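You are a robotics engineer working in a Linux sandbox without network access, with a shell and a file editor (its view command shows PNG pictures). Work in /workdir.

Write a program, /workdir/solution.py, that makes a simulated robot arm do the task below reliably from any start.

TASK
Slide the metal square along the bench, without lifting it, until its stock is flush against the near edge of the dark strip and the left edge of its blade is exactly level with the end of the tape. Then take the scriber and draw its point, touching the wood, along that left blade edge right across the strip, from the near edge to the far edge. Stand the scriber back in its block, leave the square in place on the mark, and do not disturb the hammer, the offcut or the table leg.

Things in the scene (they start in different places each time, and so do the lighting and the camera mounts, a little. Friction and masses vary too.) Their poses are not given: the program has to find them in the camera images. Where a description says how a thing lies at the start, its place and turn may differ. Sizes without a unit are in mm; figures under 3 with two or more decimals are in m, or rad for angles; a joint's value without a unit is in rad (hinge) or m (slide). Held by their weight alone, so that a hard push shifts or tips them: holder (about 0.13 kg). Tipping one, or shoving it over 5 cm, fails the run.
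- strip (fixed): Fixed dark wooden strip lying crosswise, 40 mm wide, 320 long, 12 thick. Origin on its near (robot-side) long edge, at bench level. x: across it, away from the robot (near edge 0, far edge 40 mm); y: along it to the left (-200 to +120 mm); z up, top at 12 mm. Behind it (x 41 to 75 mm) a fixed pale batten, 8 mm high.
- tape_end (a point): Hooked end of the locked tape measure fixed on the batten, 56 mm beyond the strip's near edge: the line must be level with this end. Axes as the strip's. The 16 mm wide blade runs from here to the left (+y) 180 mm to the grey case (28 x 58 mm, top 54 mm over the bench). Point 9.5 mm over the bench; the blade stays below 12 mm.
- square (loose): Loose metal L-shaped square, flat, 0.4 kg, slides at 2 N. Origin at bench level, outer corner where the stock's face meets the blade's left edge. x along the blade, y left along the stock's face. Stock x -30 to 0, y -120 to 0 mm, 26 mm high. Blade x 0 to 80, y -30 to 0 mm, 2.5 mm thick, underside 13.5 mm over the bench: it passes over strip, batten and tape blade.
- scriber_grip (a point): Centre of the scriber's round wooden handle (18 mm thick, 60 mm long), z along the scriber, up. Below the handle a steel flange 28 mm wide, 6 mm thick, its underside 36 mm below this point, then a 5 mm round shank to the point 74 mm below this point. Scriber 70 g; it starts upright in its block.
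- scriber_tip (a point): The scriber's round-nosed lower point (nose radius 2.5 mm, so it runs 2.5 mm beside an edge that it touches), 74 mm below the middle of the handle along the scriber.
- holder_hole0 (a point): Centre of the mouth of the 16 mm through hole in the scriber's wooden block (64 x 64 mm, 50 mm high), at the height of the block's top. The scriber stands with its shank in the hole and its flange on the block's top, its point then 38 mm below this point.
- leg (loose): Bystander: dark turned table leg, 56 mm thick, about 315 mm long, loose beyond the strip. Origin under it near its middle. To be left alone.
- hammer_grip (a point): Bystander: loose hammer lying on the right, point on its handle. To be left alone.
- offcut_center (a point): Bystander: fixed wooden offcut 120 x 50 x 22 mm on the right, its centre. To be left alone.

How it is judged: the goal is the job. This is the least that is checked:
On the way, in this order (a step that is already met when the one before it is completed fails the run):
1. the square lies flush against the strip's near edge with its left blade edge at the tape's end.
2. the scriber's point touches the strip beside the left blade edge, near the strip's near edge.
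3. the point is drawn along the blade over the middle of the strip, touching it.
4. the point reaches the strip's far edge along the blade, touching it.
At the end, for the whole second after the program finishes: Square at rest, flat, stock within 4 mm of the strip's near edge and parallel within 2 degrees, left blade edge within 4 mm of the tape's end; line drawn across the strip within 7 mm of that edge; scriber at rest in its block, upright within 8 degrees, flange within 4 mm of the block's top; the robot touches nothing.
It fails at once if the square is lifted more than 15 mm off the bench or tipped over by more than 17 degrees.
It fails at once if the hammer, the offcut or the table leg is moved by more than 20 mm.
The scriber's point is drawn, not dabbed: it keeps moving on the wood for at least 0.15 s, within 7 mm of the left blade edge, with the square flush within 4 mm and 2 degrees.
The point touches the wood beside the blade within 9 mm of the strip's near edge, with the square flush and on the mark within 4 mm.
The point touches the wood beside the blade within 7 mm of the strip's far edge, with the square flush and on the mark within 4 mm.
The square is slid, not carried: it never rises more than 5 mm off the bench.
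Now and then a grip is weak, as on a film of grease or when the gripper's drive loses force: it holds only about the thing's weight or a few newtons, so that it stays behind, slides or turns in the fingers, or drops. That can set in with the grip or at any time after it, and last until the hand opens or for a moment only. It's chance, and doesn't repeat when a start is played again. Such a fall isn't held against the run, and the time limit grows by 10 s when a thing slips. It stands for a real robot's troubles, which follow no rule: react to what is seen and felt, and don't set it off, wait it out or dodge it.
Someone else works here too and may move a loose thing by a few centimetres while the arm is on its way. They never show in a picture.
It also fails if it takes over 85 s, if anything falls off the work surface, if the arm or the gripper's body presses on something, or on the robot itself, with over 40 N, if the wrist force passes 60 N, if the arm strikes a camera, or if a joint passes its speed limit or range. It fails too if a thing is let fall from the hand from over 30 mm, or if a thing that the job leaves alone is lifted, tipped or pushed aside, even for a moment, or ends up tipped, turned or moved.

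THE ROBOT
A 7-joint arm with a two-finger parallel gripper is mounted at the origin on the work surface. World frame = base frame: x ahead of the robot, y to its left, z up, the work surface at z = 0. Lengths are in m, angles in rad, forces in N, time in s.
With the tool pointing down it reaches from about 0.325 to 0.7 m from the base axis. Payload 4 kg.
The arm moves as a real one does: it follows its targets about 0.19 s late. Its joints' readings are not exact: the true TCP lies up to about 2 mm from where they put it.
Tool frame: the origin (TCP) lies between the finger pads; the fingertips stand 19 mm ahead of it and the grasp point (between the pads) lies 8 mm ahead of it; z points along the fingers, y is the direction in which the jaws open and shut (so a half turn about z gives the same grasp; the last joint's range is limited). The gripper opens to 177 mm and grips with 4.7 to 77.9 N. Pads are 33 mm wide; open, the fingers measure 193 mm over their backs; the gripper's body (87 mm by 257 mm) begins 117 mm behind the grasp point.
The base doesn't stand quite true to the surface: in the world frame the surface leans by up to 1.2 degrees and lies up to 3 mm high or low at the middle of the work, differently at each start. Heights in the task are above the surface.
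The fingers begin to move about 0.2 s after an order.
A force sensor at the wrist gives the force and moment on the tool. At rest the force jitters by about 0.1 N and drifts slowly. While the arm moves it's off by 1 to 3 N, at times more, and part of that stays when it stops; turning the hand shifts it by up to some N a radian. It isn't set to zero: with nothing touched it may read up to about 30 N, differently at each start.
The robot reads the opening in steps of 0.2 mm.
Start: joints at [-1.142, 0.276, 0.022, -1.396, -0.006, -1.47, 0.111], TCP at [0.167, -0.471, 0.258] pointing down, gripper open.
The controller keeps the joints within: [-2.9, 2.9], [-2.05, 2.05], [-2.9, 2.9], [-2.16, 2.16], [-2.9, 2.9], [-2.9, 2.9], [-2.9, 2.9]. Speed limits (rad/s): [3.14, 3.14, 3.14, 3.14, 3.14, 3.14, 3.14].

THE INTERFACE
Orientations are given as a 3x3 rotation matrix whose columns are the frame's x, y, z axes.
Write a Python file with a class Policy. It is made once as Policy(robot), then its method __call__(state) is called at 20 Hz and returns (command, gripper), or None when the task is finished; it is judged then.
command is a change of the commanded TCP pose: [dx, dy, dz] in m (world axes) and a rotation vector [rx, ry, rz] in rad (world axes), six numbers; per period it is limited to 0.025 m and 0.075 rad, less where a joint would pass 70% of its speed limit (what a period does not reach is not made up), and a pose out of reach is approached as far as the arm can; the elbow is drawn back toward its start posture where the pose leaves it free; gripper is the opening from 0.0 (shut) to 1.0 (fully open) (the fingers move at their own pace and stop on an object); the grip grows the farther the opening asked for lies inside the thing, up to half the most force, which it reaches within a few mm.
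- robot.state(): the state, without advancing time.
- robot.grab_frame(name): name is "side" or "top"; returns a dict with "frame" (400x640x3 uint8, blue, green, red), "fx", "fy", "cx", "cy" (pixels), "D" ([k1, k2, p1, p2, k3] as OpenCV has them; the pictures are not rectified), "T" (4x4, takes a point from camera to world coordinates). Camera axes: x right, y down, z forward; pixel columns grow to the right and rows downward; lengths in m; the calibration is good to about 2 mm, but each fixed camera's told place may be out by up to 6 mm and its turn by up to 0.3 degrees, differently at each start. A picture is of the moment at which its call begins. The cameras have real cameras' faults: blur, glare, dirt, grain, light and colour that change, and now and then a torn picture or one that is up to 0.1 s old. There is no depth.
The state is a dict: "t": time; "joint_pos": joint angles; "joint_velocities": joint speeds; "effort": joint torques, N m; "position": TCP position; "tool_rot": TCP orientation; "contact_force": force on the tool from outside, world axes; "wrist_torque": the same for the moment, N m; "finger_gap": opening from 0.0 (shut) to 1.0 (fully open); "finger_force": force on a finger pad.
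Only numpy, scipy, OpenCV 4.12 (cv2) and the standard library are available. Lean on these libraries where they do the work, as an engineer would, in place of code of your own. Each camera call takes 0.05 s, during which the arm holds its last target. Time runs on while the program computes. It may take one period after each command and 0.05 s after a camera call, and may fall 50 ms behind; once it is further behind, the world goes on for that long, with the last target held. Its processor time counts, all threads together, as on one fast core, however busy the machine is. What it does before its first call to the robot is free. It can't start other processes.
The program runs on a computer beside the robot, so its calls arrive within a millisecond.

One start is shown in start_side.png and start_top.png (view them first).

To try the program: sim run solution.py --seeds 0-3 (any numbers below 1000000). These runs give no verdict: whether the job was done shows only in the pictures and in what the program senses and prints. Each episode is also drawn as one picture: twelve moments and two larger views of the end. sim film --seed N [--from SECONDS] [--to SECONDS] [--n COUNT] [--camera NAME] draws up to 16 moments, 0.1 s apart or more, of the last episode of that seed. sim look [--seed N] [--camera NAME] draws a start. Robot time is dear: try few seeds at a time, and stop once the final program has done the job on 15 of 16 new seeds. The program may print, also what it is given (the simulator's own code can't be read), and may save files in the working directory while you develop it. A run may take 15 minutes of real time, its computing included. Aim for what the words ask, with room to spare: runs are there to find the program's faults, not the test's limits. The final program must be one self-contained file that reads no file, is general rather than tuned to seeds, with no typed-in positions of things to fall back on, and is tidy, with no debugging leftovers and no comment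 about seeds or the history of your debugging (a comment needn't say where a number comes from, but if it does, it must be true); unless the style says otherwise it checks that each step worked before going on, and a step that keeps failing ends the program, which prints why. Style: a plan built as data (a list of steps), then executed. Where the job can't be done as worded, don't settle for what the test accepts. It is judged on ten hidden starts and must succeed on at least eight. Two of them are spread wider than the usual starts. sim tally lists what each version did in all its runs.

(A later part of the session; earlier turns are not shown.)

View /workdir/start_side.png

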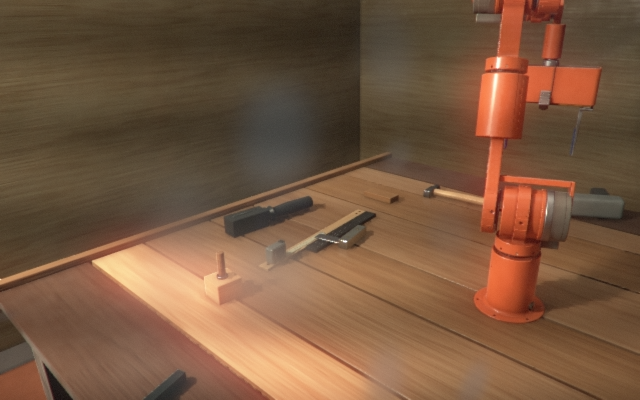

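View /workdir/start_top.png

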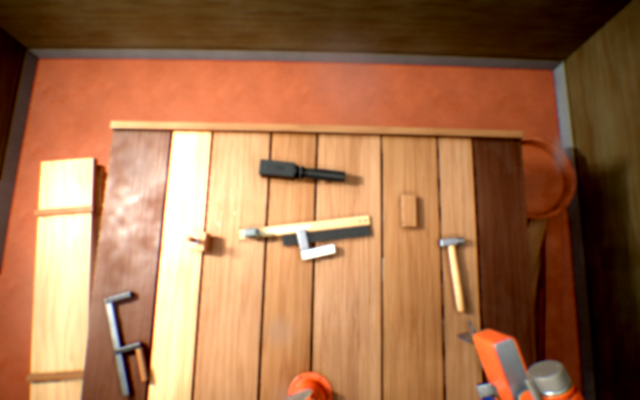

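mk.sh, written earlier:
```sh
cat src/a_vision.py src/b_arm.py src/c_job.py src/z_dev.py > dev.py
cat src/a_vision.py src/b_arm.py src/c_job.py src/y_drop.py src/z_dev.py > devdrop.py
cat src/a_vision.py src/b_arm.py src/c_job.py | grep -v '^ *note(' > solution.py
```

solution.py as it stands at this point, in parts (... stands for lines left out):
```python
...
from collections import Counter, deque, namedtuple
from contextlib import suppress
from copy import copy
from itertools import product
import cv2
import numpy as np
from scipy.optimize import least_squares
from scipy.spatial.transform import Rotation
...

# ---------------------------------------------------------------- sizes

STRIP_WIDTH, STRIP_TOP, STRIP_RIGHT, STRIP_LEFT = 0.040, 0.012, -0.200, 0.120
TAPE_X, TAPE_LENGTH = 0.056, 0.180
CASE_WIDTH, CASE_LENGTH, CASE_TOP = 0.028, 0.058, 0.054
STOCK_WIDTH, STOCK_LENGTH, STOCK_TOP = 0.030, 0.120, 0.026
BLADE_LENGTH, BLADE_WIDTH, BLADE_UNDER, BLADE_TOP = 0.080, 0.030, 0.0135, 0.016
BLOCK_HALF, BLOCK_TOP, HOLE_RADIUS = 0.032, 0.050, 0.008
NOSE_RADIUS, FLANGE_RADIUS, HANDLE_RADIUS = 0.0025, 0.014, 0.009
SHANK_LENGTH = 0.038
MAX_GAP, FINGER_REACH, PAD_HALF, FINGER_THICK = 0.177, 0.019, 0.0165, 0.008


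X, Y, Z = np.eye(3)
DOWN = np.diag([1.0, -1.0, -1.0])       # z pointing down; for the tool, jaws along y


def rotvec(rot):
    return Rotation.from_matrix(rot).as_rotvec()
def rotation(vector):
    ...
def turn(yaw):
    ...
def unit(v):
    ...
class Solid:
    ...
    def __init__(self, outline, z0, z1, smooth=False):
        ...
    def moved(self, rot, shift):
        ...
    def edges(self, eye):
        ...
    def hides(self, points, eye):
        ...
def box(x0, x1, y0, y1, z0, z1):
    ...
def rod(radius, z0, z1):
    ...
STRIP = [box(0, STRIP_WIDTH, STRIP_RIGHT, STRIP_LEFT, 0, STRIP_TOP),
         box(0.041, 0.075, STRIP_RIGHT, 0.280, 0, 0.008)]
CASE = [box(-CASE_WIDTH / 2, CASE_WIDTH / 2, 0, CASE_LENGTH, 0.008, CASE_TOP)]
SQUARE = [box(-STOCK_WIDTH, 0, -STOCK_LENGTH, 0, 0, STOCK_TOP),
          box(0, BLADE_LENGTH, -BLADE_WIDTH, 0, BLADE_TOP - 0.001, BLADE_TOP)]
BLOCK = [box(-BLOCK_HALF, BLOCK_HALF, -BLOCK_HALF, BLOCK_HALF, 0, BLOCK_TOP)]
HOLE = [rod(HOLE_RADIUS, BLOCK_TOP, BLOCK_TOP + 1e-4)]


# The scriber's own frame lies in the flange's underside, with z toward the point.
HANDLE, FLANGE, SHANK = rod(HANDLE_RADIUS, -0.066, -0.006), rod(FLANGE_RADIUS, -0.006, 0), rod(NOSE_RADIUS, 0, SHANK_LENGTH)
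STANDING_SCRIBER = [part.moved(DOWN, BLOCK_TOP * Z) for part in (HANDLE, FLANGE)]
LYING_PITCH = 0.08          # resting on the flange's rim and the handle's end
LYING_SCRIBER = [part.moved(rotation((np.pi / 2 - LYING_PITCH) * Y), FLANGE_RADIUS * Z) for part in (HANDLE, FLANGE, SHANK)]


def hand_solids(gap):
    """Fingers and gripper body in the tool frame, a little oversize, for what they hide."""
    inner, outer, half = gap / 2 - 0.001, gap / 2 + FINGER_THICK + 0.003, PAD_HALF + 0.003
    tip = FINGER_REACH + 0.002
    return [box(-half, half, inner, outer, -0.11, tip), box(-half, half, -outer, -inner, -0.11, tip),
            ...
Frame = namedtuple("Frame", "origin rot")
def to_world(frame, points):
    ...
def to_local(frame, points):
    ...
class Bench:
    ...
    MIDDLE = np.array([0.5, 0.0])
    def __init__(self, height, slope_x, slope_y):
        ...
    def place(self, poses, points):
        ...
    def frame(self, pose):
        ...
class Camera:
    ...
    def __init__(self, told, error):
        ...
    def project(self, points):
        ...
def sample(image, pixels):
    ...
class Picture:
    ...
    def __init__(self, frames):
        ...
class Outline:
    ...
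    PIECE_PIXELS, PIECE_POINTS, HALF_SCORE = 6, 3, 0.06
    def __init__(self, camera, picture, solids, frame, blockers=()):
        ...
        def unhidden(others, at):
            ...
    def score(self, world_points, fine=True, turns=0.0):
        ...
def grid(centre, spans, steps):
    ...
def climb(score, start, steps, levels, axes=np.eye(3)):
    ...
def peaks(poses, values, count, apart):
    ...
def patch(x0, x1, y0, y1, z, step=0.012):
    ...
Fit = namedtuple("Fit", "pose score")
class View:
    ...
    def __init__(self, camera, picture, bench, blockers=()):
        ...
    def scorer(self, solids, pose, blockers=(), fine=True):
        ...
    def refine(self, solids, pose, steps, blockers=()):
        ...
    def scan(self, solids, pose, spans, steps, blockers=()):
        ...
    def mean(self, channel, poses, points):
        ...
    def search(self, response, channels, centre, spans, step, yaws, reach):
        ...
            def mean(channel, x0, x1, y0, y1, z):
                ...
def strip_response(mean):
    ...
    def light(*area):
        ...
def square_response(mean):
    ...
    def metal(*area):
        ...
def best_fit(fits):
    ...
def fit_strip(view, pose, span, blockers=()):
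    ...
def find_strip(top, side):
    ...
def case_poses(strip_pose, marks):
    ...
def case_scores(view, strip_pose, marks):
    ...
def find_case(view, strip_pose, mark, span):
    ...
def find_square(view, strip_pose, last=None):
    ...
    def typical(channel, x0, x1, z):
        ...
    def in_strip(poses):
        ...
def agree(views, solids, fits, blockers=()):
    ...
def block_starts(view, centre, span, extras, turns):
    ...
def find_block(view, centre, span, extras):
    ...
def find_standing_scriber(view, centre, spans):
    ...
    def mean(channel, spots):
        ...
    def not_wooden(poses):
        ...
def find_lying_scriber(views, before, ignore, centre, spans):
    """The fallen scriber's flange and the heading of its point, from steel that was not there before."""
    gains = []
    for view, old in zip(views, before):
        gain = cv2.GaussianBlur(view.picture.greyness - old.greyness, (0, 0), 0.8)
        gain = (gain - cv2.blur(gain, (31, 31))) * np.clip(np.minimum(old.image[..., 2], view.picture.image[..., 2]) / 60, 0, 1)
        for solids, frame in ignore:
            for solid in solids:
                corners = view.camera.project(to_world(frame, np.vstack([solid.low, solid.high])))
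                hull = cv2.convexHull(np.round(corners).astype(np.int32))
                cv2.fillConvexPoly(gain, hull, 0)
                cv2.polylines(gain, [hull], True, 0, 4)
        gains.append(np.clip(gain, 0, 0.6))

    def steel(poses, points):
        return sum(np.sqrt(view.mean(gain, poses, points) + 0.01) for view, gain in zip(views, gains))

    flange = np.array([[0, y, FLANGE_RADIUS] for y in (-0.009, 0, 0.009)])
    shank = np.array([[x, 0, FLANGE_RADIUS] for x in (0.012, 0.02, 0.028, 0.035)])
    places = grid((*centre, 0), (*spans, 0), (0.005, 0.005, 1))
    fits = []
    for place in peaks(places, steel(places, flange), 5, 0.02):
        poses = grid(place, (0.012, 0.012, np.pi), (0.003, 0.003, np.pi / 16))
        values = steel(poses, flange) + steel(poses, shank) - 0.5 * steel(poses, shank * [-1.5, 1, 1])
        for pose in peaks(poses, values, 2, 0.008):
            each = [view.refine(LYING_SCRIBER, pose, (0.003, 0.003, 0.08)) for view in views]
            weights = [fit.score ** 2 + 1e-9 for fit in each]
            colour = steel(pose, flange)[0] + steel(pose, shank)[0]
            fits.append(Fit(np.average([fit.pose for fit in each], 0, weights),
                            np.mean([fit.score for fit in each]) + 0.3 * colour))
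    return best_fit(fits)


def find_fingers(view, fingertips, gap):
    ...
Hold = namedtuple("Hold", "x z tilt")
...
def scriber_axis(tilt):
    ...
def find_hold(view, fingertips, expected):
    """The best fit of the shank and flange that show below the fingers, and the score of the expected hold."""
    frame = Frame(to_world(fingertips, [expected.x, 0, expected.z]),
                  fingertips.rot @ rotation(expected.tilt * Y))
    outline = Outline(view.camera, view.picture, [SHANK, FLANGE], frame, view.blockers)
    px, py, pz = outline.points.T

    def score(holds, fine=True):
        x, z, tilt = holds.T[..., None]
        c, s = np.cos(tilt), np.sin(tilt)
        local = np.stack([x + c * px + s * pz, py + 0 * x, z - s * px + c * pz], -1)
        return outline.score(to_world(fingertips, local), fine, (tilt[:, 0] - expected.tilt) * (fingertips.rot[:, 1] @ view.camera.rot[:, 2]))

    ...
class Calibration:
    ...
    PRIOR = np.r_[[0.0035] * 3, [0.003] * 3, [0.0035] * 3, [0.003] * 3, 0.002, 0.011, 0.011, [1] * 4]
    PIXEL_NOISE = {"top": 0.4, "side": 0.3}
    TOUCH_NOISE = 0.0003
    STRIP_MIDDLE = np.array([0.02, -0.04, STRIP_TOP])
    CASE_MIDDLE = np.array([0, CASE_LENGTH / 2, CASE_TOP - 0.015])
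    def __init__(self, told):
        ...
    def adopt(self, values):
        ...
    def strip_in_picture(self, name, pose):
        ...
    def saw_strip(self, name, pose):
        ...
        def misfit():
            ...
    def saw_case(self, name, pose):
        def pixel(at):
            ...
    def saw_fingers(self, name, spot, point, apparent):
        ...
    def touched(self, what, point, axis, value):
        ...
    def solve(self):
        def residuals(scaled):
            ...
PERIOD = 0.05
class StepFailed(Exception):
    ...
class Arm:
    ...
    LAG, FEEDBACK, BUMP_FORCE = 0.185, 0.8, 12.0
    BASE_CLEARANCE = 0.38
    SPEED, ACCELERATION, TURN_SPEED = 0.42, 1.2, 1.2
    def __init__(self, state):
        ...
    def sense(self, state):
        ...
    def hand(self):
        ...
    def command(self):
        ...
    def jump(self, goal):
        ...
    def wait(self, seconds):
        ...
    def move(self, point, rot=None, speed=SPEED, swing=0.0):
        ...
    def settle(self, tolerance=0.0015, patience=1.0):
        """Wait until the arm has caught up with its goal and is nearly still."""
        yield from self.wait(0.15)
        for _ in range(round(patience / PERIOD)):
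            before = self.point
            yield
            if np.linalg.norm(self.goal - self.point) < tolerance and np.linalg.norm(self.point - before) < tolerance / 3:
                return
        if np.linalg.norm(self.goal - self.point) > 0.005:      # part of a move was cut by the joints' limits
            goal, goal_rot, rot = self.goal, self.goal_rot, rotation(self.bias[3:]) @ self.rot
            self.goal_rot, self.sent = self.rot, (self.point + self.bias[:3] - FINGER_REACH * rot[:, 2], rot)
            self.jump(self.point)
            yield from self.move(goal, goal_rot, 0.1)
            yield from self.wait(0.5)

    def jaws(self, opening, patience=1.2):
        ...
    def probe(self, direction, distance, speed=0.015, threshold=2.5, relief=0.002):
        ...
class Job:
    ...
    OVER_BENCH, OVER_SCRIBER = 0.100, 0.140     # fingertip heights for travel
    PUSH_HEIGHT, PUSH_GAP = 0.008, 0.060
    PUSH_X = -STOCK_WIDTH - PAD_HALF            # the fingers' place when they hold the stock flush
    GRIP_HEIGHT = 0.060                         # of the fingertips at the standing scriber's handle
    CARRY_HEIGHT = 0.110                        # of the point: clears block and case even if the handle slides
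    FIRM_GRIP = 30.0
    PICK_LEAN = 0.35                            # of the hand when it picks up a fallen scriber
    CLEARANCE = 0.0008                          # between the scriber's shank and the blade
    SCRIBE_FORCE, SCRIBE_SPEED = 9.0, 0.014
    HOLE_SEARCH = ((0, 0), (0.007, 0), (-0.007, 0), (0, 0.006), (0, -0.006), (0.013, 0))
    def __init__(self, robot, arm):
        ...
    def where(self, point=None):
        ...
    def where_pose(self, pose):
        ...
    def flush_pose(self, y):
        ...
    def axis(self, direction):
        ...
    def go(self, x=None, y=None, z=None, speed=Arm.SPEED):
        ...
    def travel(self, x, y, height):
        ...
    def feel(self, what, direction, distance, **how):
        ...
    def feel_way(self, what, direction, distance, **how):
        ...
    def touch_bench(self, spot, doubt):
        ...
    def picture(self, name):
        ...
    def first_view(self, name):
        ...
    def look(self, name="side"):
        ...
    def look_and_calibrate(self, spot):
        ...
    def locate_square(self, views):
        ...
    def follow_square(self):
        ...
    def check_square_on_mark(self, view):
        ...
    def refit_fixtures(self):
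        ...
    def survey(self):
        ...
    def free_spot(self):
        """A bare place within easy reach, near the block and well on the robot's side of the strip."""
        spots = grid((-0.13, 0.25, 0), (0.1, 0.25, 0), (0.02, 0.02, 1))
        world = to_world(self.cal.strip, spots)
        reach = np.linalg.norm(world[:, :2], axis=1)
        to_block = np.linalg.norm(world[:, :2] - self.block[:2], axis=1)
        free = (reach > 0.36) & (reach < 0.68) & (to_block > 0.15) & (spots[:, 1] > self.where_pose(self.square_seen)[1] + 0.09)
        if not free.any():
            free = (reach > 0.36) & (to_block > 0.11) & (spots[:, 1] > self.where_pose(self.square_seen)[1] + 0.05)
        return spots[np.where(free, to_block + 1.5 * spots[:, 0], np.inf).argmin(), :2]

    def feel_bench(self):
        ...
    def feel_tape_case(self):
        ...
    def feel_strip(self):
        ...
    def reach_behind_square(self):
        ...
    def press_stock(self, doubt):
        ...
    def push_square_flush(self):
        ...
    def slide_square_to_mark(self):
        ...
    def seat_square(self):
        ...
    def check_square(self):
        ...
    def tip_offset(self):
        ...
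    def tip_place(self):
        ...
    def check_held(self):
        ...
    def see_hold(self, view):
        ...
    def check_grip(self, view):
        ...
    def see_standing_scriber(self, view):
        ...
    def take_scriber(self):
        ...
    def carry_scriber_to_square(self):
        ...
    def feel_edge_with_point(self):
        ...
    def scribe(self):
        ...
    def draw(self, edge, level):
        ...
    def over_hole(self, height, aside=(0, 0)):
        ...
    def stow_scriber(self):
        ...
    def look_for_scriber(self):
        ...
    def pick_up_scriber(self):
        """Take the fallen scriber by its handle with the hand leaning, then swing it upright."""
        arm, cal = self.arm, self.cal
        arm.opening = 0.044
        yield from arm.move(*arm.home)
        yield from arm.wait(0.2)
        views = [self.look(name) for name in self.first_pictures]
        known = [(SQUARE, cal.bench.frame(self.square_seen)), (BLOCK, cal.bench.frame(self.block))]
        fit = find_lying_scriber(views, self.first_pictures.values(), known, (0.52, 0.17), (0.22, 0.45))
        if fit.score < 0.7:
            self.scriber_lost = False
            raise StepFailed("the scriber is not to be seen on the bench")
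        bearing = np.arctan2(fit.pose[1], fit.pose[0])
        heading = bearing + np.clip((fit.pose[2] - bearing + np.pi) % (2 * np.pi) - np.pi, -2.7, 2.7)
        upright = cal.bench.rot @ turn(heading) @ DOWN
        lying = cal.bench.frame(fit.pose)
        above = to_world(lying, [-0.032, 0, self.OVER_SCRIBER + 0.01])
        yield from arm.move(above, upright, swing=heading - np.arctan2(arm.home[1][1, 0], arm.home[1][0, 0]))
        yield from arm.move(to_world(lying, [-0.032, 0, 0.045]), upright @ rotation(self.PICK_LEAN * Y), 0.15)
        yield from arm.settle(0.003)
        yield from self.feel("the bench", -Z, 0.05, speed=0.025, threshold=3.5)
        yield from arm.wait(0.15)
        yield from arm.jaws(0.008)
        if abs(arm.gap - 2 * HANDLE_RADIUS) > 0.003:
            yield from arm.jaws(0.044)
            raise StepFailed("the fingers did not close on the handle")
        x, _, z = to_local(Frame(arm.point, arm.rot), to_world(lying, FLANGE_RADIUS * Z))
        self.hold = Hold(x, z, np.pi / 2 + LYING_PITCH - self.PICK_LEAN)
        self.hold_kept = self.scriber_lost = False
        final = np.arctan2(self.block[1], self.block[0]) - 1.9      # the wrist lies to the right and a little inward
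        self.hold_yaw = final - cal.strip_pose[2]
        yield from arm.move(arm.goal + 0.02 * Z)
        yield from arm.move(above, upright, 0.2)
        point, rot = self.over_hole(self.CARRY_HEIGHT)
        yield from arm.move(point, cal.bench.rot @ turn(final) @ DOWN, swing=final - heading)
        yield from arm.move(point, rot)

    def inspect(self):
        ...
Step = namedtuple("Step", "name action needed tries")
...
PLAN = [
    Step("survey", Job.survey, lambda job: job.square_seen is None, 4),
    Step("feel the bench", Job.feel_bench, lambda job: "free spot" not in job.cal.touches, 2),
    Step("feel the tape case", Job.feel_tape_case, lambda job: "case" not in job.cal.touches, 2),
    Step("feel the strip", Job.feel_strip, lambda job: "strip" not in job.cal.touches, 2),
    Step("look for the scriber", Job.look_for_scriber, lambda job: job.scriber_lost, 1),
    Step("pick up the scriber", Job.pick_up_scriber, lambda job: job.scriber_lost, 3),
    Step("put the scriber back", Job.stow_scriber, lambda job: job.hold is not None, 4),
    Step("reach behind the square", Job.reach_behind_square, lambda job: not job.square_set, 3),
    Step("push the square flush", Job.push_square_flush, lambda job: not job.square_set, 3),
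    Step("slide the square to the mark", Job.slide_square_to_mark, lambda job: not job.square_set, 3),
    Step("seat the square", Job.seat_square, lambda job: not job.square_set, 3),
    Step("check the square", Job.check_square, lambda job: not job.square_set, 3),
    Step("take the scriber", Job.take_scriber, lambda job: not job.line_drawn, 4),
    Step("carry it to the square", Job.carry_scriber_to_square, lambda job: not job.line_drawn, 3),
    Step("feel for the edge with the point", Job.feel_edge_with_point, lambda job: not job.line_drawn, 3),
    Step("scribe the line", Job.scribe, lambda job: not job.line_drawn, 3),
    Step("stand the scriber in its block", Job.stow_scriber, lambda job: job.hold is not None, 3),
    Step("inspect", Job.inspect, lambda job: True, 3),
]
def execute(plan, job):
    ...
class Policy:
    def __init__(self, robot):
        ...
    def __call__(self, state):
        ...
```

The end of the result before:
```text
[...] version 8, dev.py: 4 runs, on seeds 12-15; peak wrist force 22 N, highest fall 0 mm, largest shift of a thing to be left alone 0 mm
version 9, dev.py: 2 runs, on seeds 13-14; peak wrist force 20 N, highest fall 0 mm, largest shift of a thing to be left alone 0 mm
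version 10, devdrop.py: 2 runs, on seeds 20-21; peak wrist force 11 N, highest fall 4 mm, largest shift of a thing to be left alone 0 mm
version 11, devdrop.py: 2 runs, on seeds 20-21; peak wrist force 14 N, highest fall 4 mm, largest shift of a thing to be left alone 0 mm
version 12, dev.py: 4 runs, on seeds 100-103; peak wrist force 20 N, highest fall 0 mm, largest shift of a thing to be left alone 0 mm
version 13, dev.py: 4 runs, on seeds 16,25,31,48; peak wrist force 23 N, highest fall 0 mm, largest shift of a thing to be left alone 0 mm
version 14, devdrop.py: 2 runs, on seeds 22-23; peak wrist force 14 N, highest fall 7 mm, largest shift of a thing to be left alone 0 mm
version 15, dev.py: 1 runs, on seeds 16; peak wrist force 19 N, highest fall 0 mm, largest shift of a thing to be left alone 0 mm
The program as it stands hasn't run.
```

```bash
cd /workdir && sed -n 340,374p src/a_vision.py; echo ......; sed -n 276,312p src/c_job.py; awk 'length>120{print FILENAME": "FNR": "length}' src/a_vision.py src/b_arm.py src/c_job.py
```

```text
            poses.append(cells.reshape(*shape, 3)[margin:-margin, margin:-margin].reshape(-1, 3))
        return np.vstack(poses), np.concatenate(values)


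def strip_response(mean):
    """A long dark band with light wood on all sides and the pale batten behind it."""
    def light(*area):
        return mean("brightness", *area, STRIP_TOP)
    total = 0
    for y in np.arange(STRIP_RIGHT, STRIP_LEFT - 0.01, 0.08):
        band, batten = light(0.004, 0.036, y, y + 0.08), light(0.045, 0.071, y, y + 0.08)
        total += np.minimum(batten, light(-0.04, -0.012, y, y + 0.08)) - band
        total += np.clip(batten - light(0.08, 0.11, y, y + 0.08), -0.3, 0.3)
    for inner, outer in ((STRIP_RIGHT, STRIP_RIGHT - 0.03), (STRIP_LEFT - 0.03, STRIP_LEFT)):
        total += 0.5 * (light(0.004, 0.036, outer, outer + 0.03) - light(0.004, 0.036, inner, inner + 0.03))
    return total


def square_response(mean):
    """A bar of metal with wood behind it and at its ends, and a blade at its left end."""
    def metal(*area):
        return mean("metal", *area, STOCK_TOP)
    total = 0
    for y in np.arange(-STOCK_LENGTH, -0.01, 0.04):
        total += metal(-0.028, -0.002, y, y + 0.04) - metal(-0.06, -0.036, y, y + 0.04)
    total += 0.5 * (metal(-0.028, -0.002, -0.024, 0) - metal(-0.028, -0.002, 0.004, 0.028))
    total += 0.5 * (metal(-0.028, -0.002, -0.12, -0.096) - metal(-0.028, -0.002, -0.148, -0.124))
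    return total + 0.5 * (metal(0.002, 0.03, -0.028, -0.002) - metal(0.002, 0.03, 0.012, 0.036))


def best_fit(fits):
    return max(fits, key=lambda fit: fit.score)


def fit_strip(view, pose, span, blockers=()):
......
        yield from self.go(self.PUSH_X - 0.007, speed=0.15)
        yield from self.arm.wait(0.1)
        yield from self.arm.jaws(self.PUSH_GAP)
        yield from self.press_stock(0.0015)
        yield from self.go(x=self.PUSH_X - 0.008)

    def check_square(self):
        yield from self.go(z=self.OVER_SCRIBER)
        yield from self.arm.settle(0.002)
        view = self.look_and_calibrate("over the square")
        self.check_square_on_mark(view)
        self.square_set = True
        print(f"square flush, blade edge felt {self.square_y * 1000:+.1f} mm from the tape's end")

    # ---- steps: the scriber

    def tip_offset(self):
        """From the fingertips to the held scriber's point, in the tool frame."""
        return np.array([self.hold.x, 0, self.hold.z]) + SHANK_LENGTH * scriber_axis(self.hold.tilt)

    def tip_place(self):
        return self.where(self.arm.point + self.arm.rot @ self.tip_offset())

    def check_held(self):
        if self.arm.gap < 2 * HANDLE_RADIUS - 0.005:
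            self.hold, self.scriber_lost = None, True
            raise StepFailed("the scriber has slipped out of the fingers")

    def see_hold(self, view):
        """Take the scriber's seat in the fingers from the picture, unless it has kept its place."""
        self.check_held()
        fit, as_expected = find_hold(view, Frame(self.arm.point, self.arm.rot), self.hold)
        change = np.abs(np.subtract(fit.pose, self.hold))
        slipped = fit.score > as_expected + 0.06 and (change > (0.010, 0.007, 0.15)).any()
        if fit.score > 0.5 and (slipped or not self.hold_kept):
            self.hold, self.hold_kept = fit.pose, False

src/a_vision.py: 110: 124
src/a_vision.py: 113: 124
src/a_vision.py: 503: 128
src/a_vision.py: 528: 143
src/a_vision.py: 565: 142
src/b_arm.py: 96: 122
src/c_job.py: 118: 154
src/c_job.py: 185: 128
src/c_job.py: 203: 121
src/c_job.py: 240: 134
```

```bash
cd /workdir && python3 - <<'E'
def sub(path, pairs):
    s=open(path).read()
    for a,b in pairs:
        assert s.count(a)==1,(a,s.count(a))
        s=s.replace(a,b)
    open(path,'w').write(s)
sub('src/a_vision.py',[
("HANDLE, FLANGE, SHANK = rod(HANDLE_RADIUS, -0.066, -0.006), rod(FLANGE_RADIUS, -0.006, 0), rod(NOSE_RADIUS, 0, SHANK_LENGTH)\n",
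 "HANDLE = rod(HANDLE_RADIUS, -0.066, -0.006)\nFLANGE = rod(FLANGE_RADIUS, -0.006, 0)\nSHANK = rod(NOSE_RADIUS, 0, SHANK_LENGTH)\n"),
("FLANGE_RADIUS * Z) for part in (HANDLE, FLANGE, SHANK)]","FLANGE_RADIUS * Z)\n                 for part in (HANDLE, FLANGE, SHANK)]"),
("        gain = (gain - cv2.blur(gain, (31, 31))) * np.clip(np.minimum(old.image[..., 2], view.picture.image[..., 2]) / 60, 0, 1)\n",
 "        lit = np.clip(np.minimum(old.image[..., 2], view.picture.image[..., 2]) / 60, 0, 1)\n        gain = (gain - cv2.blur(gain, (31, 31))) * lit\n"),
("        return outline.score(to_world(fingertips, local), fine, (tilt[:, 0] - expected.tilt) * (fingertips.rot[:, 1] @ view.camera.rot[:, 2]))\n",
 "        turns = (tilt[:, 0] - expected.tilt) * (fingertips.rot[:, 1] @ view.camera.rot[:, 2])\n        return outline.score(to_world(fingertips, local), turns=turns)\n"),
("    def score(holds, fine=True):","    def score(holds):"),
("FINGER_THICK = 0.177, 0.019, 0.0165, 0.008\n\n\n","FINGER_THICK = 0.177, 0.019, 0.0165, 0.008\n\n"),
("1e-4)]\n\n\n# The scriber's","1e-4)]\n\n# The scriber's"),
])
sub('src/b_arm.py',[
("            if np.linalg.norm(self.goal - self.point) < tolerance and np.linalg.norm(self.point - before) < tolerance / 3:\n",
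 "            if max(np.linalg.norm(self.goal - self.point), 3 * np.linalg.norm(self.point - before)) < tolerance:\n")])
sub('src/c_job.py',[
("""        free = (reach > 0.36) & (reach < 0.68) & (to_block > 0.15) & (spots[:, 1] > self.where_pose(self.square_seen)[1] + 0.09)
        if not free.any():
            free = (reach > 0.36) & (to_block > 0.11) & (spots[:, 1] > self.where_pose(self.square_seen)[1] + 0.05)
""","""        past_square = spots[:, 1] - self.where_pose(self.square_seen)[1]
        free = (reach > 0.36) & (reach < 0.68) & (to_block > 0.15) & (past_square > 0.09)
        if not free.any():
            free = (reach > 0.36) & (to_block > 0.11) & (past_square > 0.05)
""")])
E
sh mk.sh
python3 - <<'E'
import ast,re,collections
s=open('/workdir/solution.py').read()
t=ast.parse(s)
names=collections.Counter(re.findall(r'[A-Za-z_]\w*',s))
print('once:',[n for n in {x.name for x in ast.walk(t) if isinstance(x,(ast.FunctionDef,ast.ClassDef))}|{x.id for x in ast.walk(t) if isinstance(x,ast.Name) and isinstance(x.ctx,ast.Store)}|{x.attr for x in ast.walk(t) if isinstance(x,ast.Attribute) and isinstance(x.ctx,ast.Store)}|{a.name for x in ast.walk(t) if isinstance(x,ast.ImportFrom) for a in x.names} if names[n]<2])
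for f in ast.walk(t):
    if isinstance(f,ast.FunctionDef):
        st={x.id for x in ast.walk(f) if isinstance(x,ast.Name) and isinstance(x.ctx,ast.Store)}|{a.arg for a in f.args.args}
        ld={x.id for x in ast.walk(f) if isinstance(x,ast.Name) and isinstance(x.ctx,ast.Load)}
        if st-ld-{'_','self'}: print(f.name,st-ld-{'_','self'})
E
awk 'length>120{print FNR": "length}' solution.py; grep -n -i 'seed\|note\|debug\|open(\|pickle' solution.py; cat src/z_dev.py
```

```text
once: ['BLADE_UNDER', '__call__', '__doc__', 'Policy']


import pickle
_D = dict(log=[], pics=[], notes=[], pol=None)
def note(*a):
    with np.printoptions(precision=2, suppress=True, linewidth=250):
        s = "%5.1f " % _D['pol'].arm.time + " ".join("%.2f" % v if isinstance(v, (float, np.floating)) else str(v) for v in a)
    _D['notes'].append(s)
    if not a[0].startswith("  "): print(s)
_pic = Job.picture
def _picture(self, name):
    fr = [self.robot.grab_frame(name)]
    self.arm.sense(self.robot.state())
    fr += [self.robot.grab_frame(name) for _ in range(2)]
    _D['pics'].append(dict(name=name, t=self.arm.time, frames=fr, cal=self.cal.values.copy(), point=self.arm.point, rot=self.arm.rot, gap=self.arm.gap, hold=None if self.hold is None else tuple(self.hold), step=[n for n in _D['notes'] if '==' in n][-1]))
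    pickle.dump(_D['pics'][-1], open('data/r_%s_p%02d.pkl' % (_key(), len(_D['pics'])), 'wb'))
    return Picture(fr)
Job.picture = _picture
def _key():
    return "%06d" % int(abs(_D['pol'].job.cal.told['top']['T'][:3, 3].sum()) * 1e9 % 1e6)
_P = Policy
class Policy(_P):
    def __call__(self, state):
        _D['pol'] = self
        out = _P.__call__(self, state)
        _D['log'].append(np.r_[state['t'], self.arm.point, self.arm.goal, self.arm.force, self.arm.gap, self.arm.opening, self.arm.pad_force, self.arm.bias, state['wrist_torque'], state['joint_pos']])
        if len(_D['log']) == 2: print('key', _key())
        if out is None or len(_D['log']) % 20 == 0:
            pickle.dump((np.array(_D['log']), _D['notes'], self.job.cal.values), open('data/r_%s.pkl' % _key(), 'wb'))
        return out
```

```bash
cd /workdir && sed -i 's/^BLADE_LENGTH, BLADE_WIDTH, BLADE_UNDER, BLADE_TOP = 0.080, 0.030, 0.0135, 0.016/BLADE_LENGTH, BLADE_WIDTH, BLADE_TOP = 0.080, 0.030, 0.016/' src/a_vision.py && sh mk.sh && for s in 200 201 202 203; do sim run solution.py --seeds $s > f$s.txt 2>&1 & done; wait; cd /workdir; tail -n 30 f20[0-3].txt
```

```text
==> f200.txt <==
seed 200: ran (59.92 s, 1.67 s of it while the program computed)
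  peaks (forces smoothed over 0.04 s; joint_speed as a share of its limit): {'wrist_N': 16.91, 'joint_speed': 0.36}
  printed:
    square flush, blade edge felt -0.1 mm from the tape's end
    line drawn from x = 1.0 to 40.3 mm, 3.2 to 4.1 mm from the blade edge, under 6 to 17 N
    done after 58.3 s
seed 200 drawn, picture: /workdir/pics/film_88_200.png
1 run

==> f201.txt <==
seed 201: ran (59.88 s, 1.58 s of it while the program computed)
  peaks (forces smoothed over 0.04 s; joint_speed as a share of its limit): {'wrist_N': 15.34, 'joint_speed': 0.3}
  printed:
    square flush, blade edge felt -0.2 mm from the tape's end
    line drawn from x = 1.0 to 39.2 mm, 2.5 to 3.3 mm from the blade edge, under 6 to 16 N
    done after 58.3 s
seed 201 drawn, picture: /workdir/pics/film_87_201.png
1 run

==> f202.txt <==
seed 202: ran (57.58 s, 1.77 s of it while the program computed)
  peaks (forces smoothed over 0.04 s; joint_speed as a share of its limit): {'wrist_N': 18.4, 'joint_speed': 0.3}
  printed:
    square flush, blade edge felt +0.1 mm from the tape's end
    line drawn from x = 1.0 to 41.7 mm, 2.5 to 3.8 mm from the blade edge, under 7 to 19 N
    done after 56.0 s
seed 202 drawn, picture: /workdir/pics/film_85_202.png
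1 run

==> f203.txt <==
seed 203: ran (61.0 s, 1.35 s of it while the program computed)
  peaks (forces smoothed over 0.04 s; joint_speed as a share of its limit): {'wrist_N': 18.84, 'joint_speed': 0.32}
  printed:
    square flush, blade edge felt +0.3 mm from the tape's end
    line drawn from x = 1.0 to 40.7 mm, 2.6 to 3.4 mm from the blade edge, under 6 to 19 N
    done after 59.4 s
seed 203 drawn, picture: /workdir/pics/film_86_203.png
1 run
```

View /workdir/pics/film_88_200.png

View /workdir/pics/film_85_202.png

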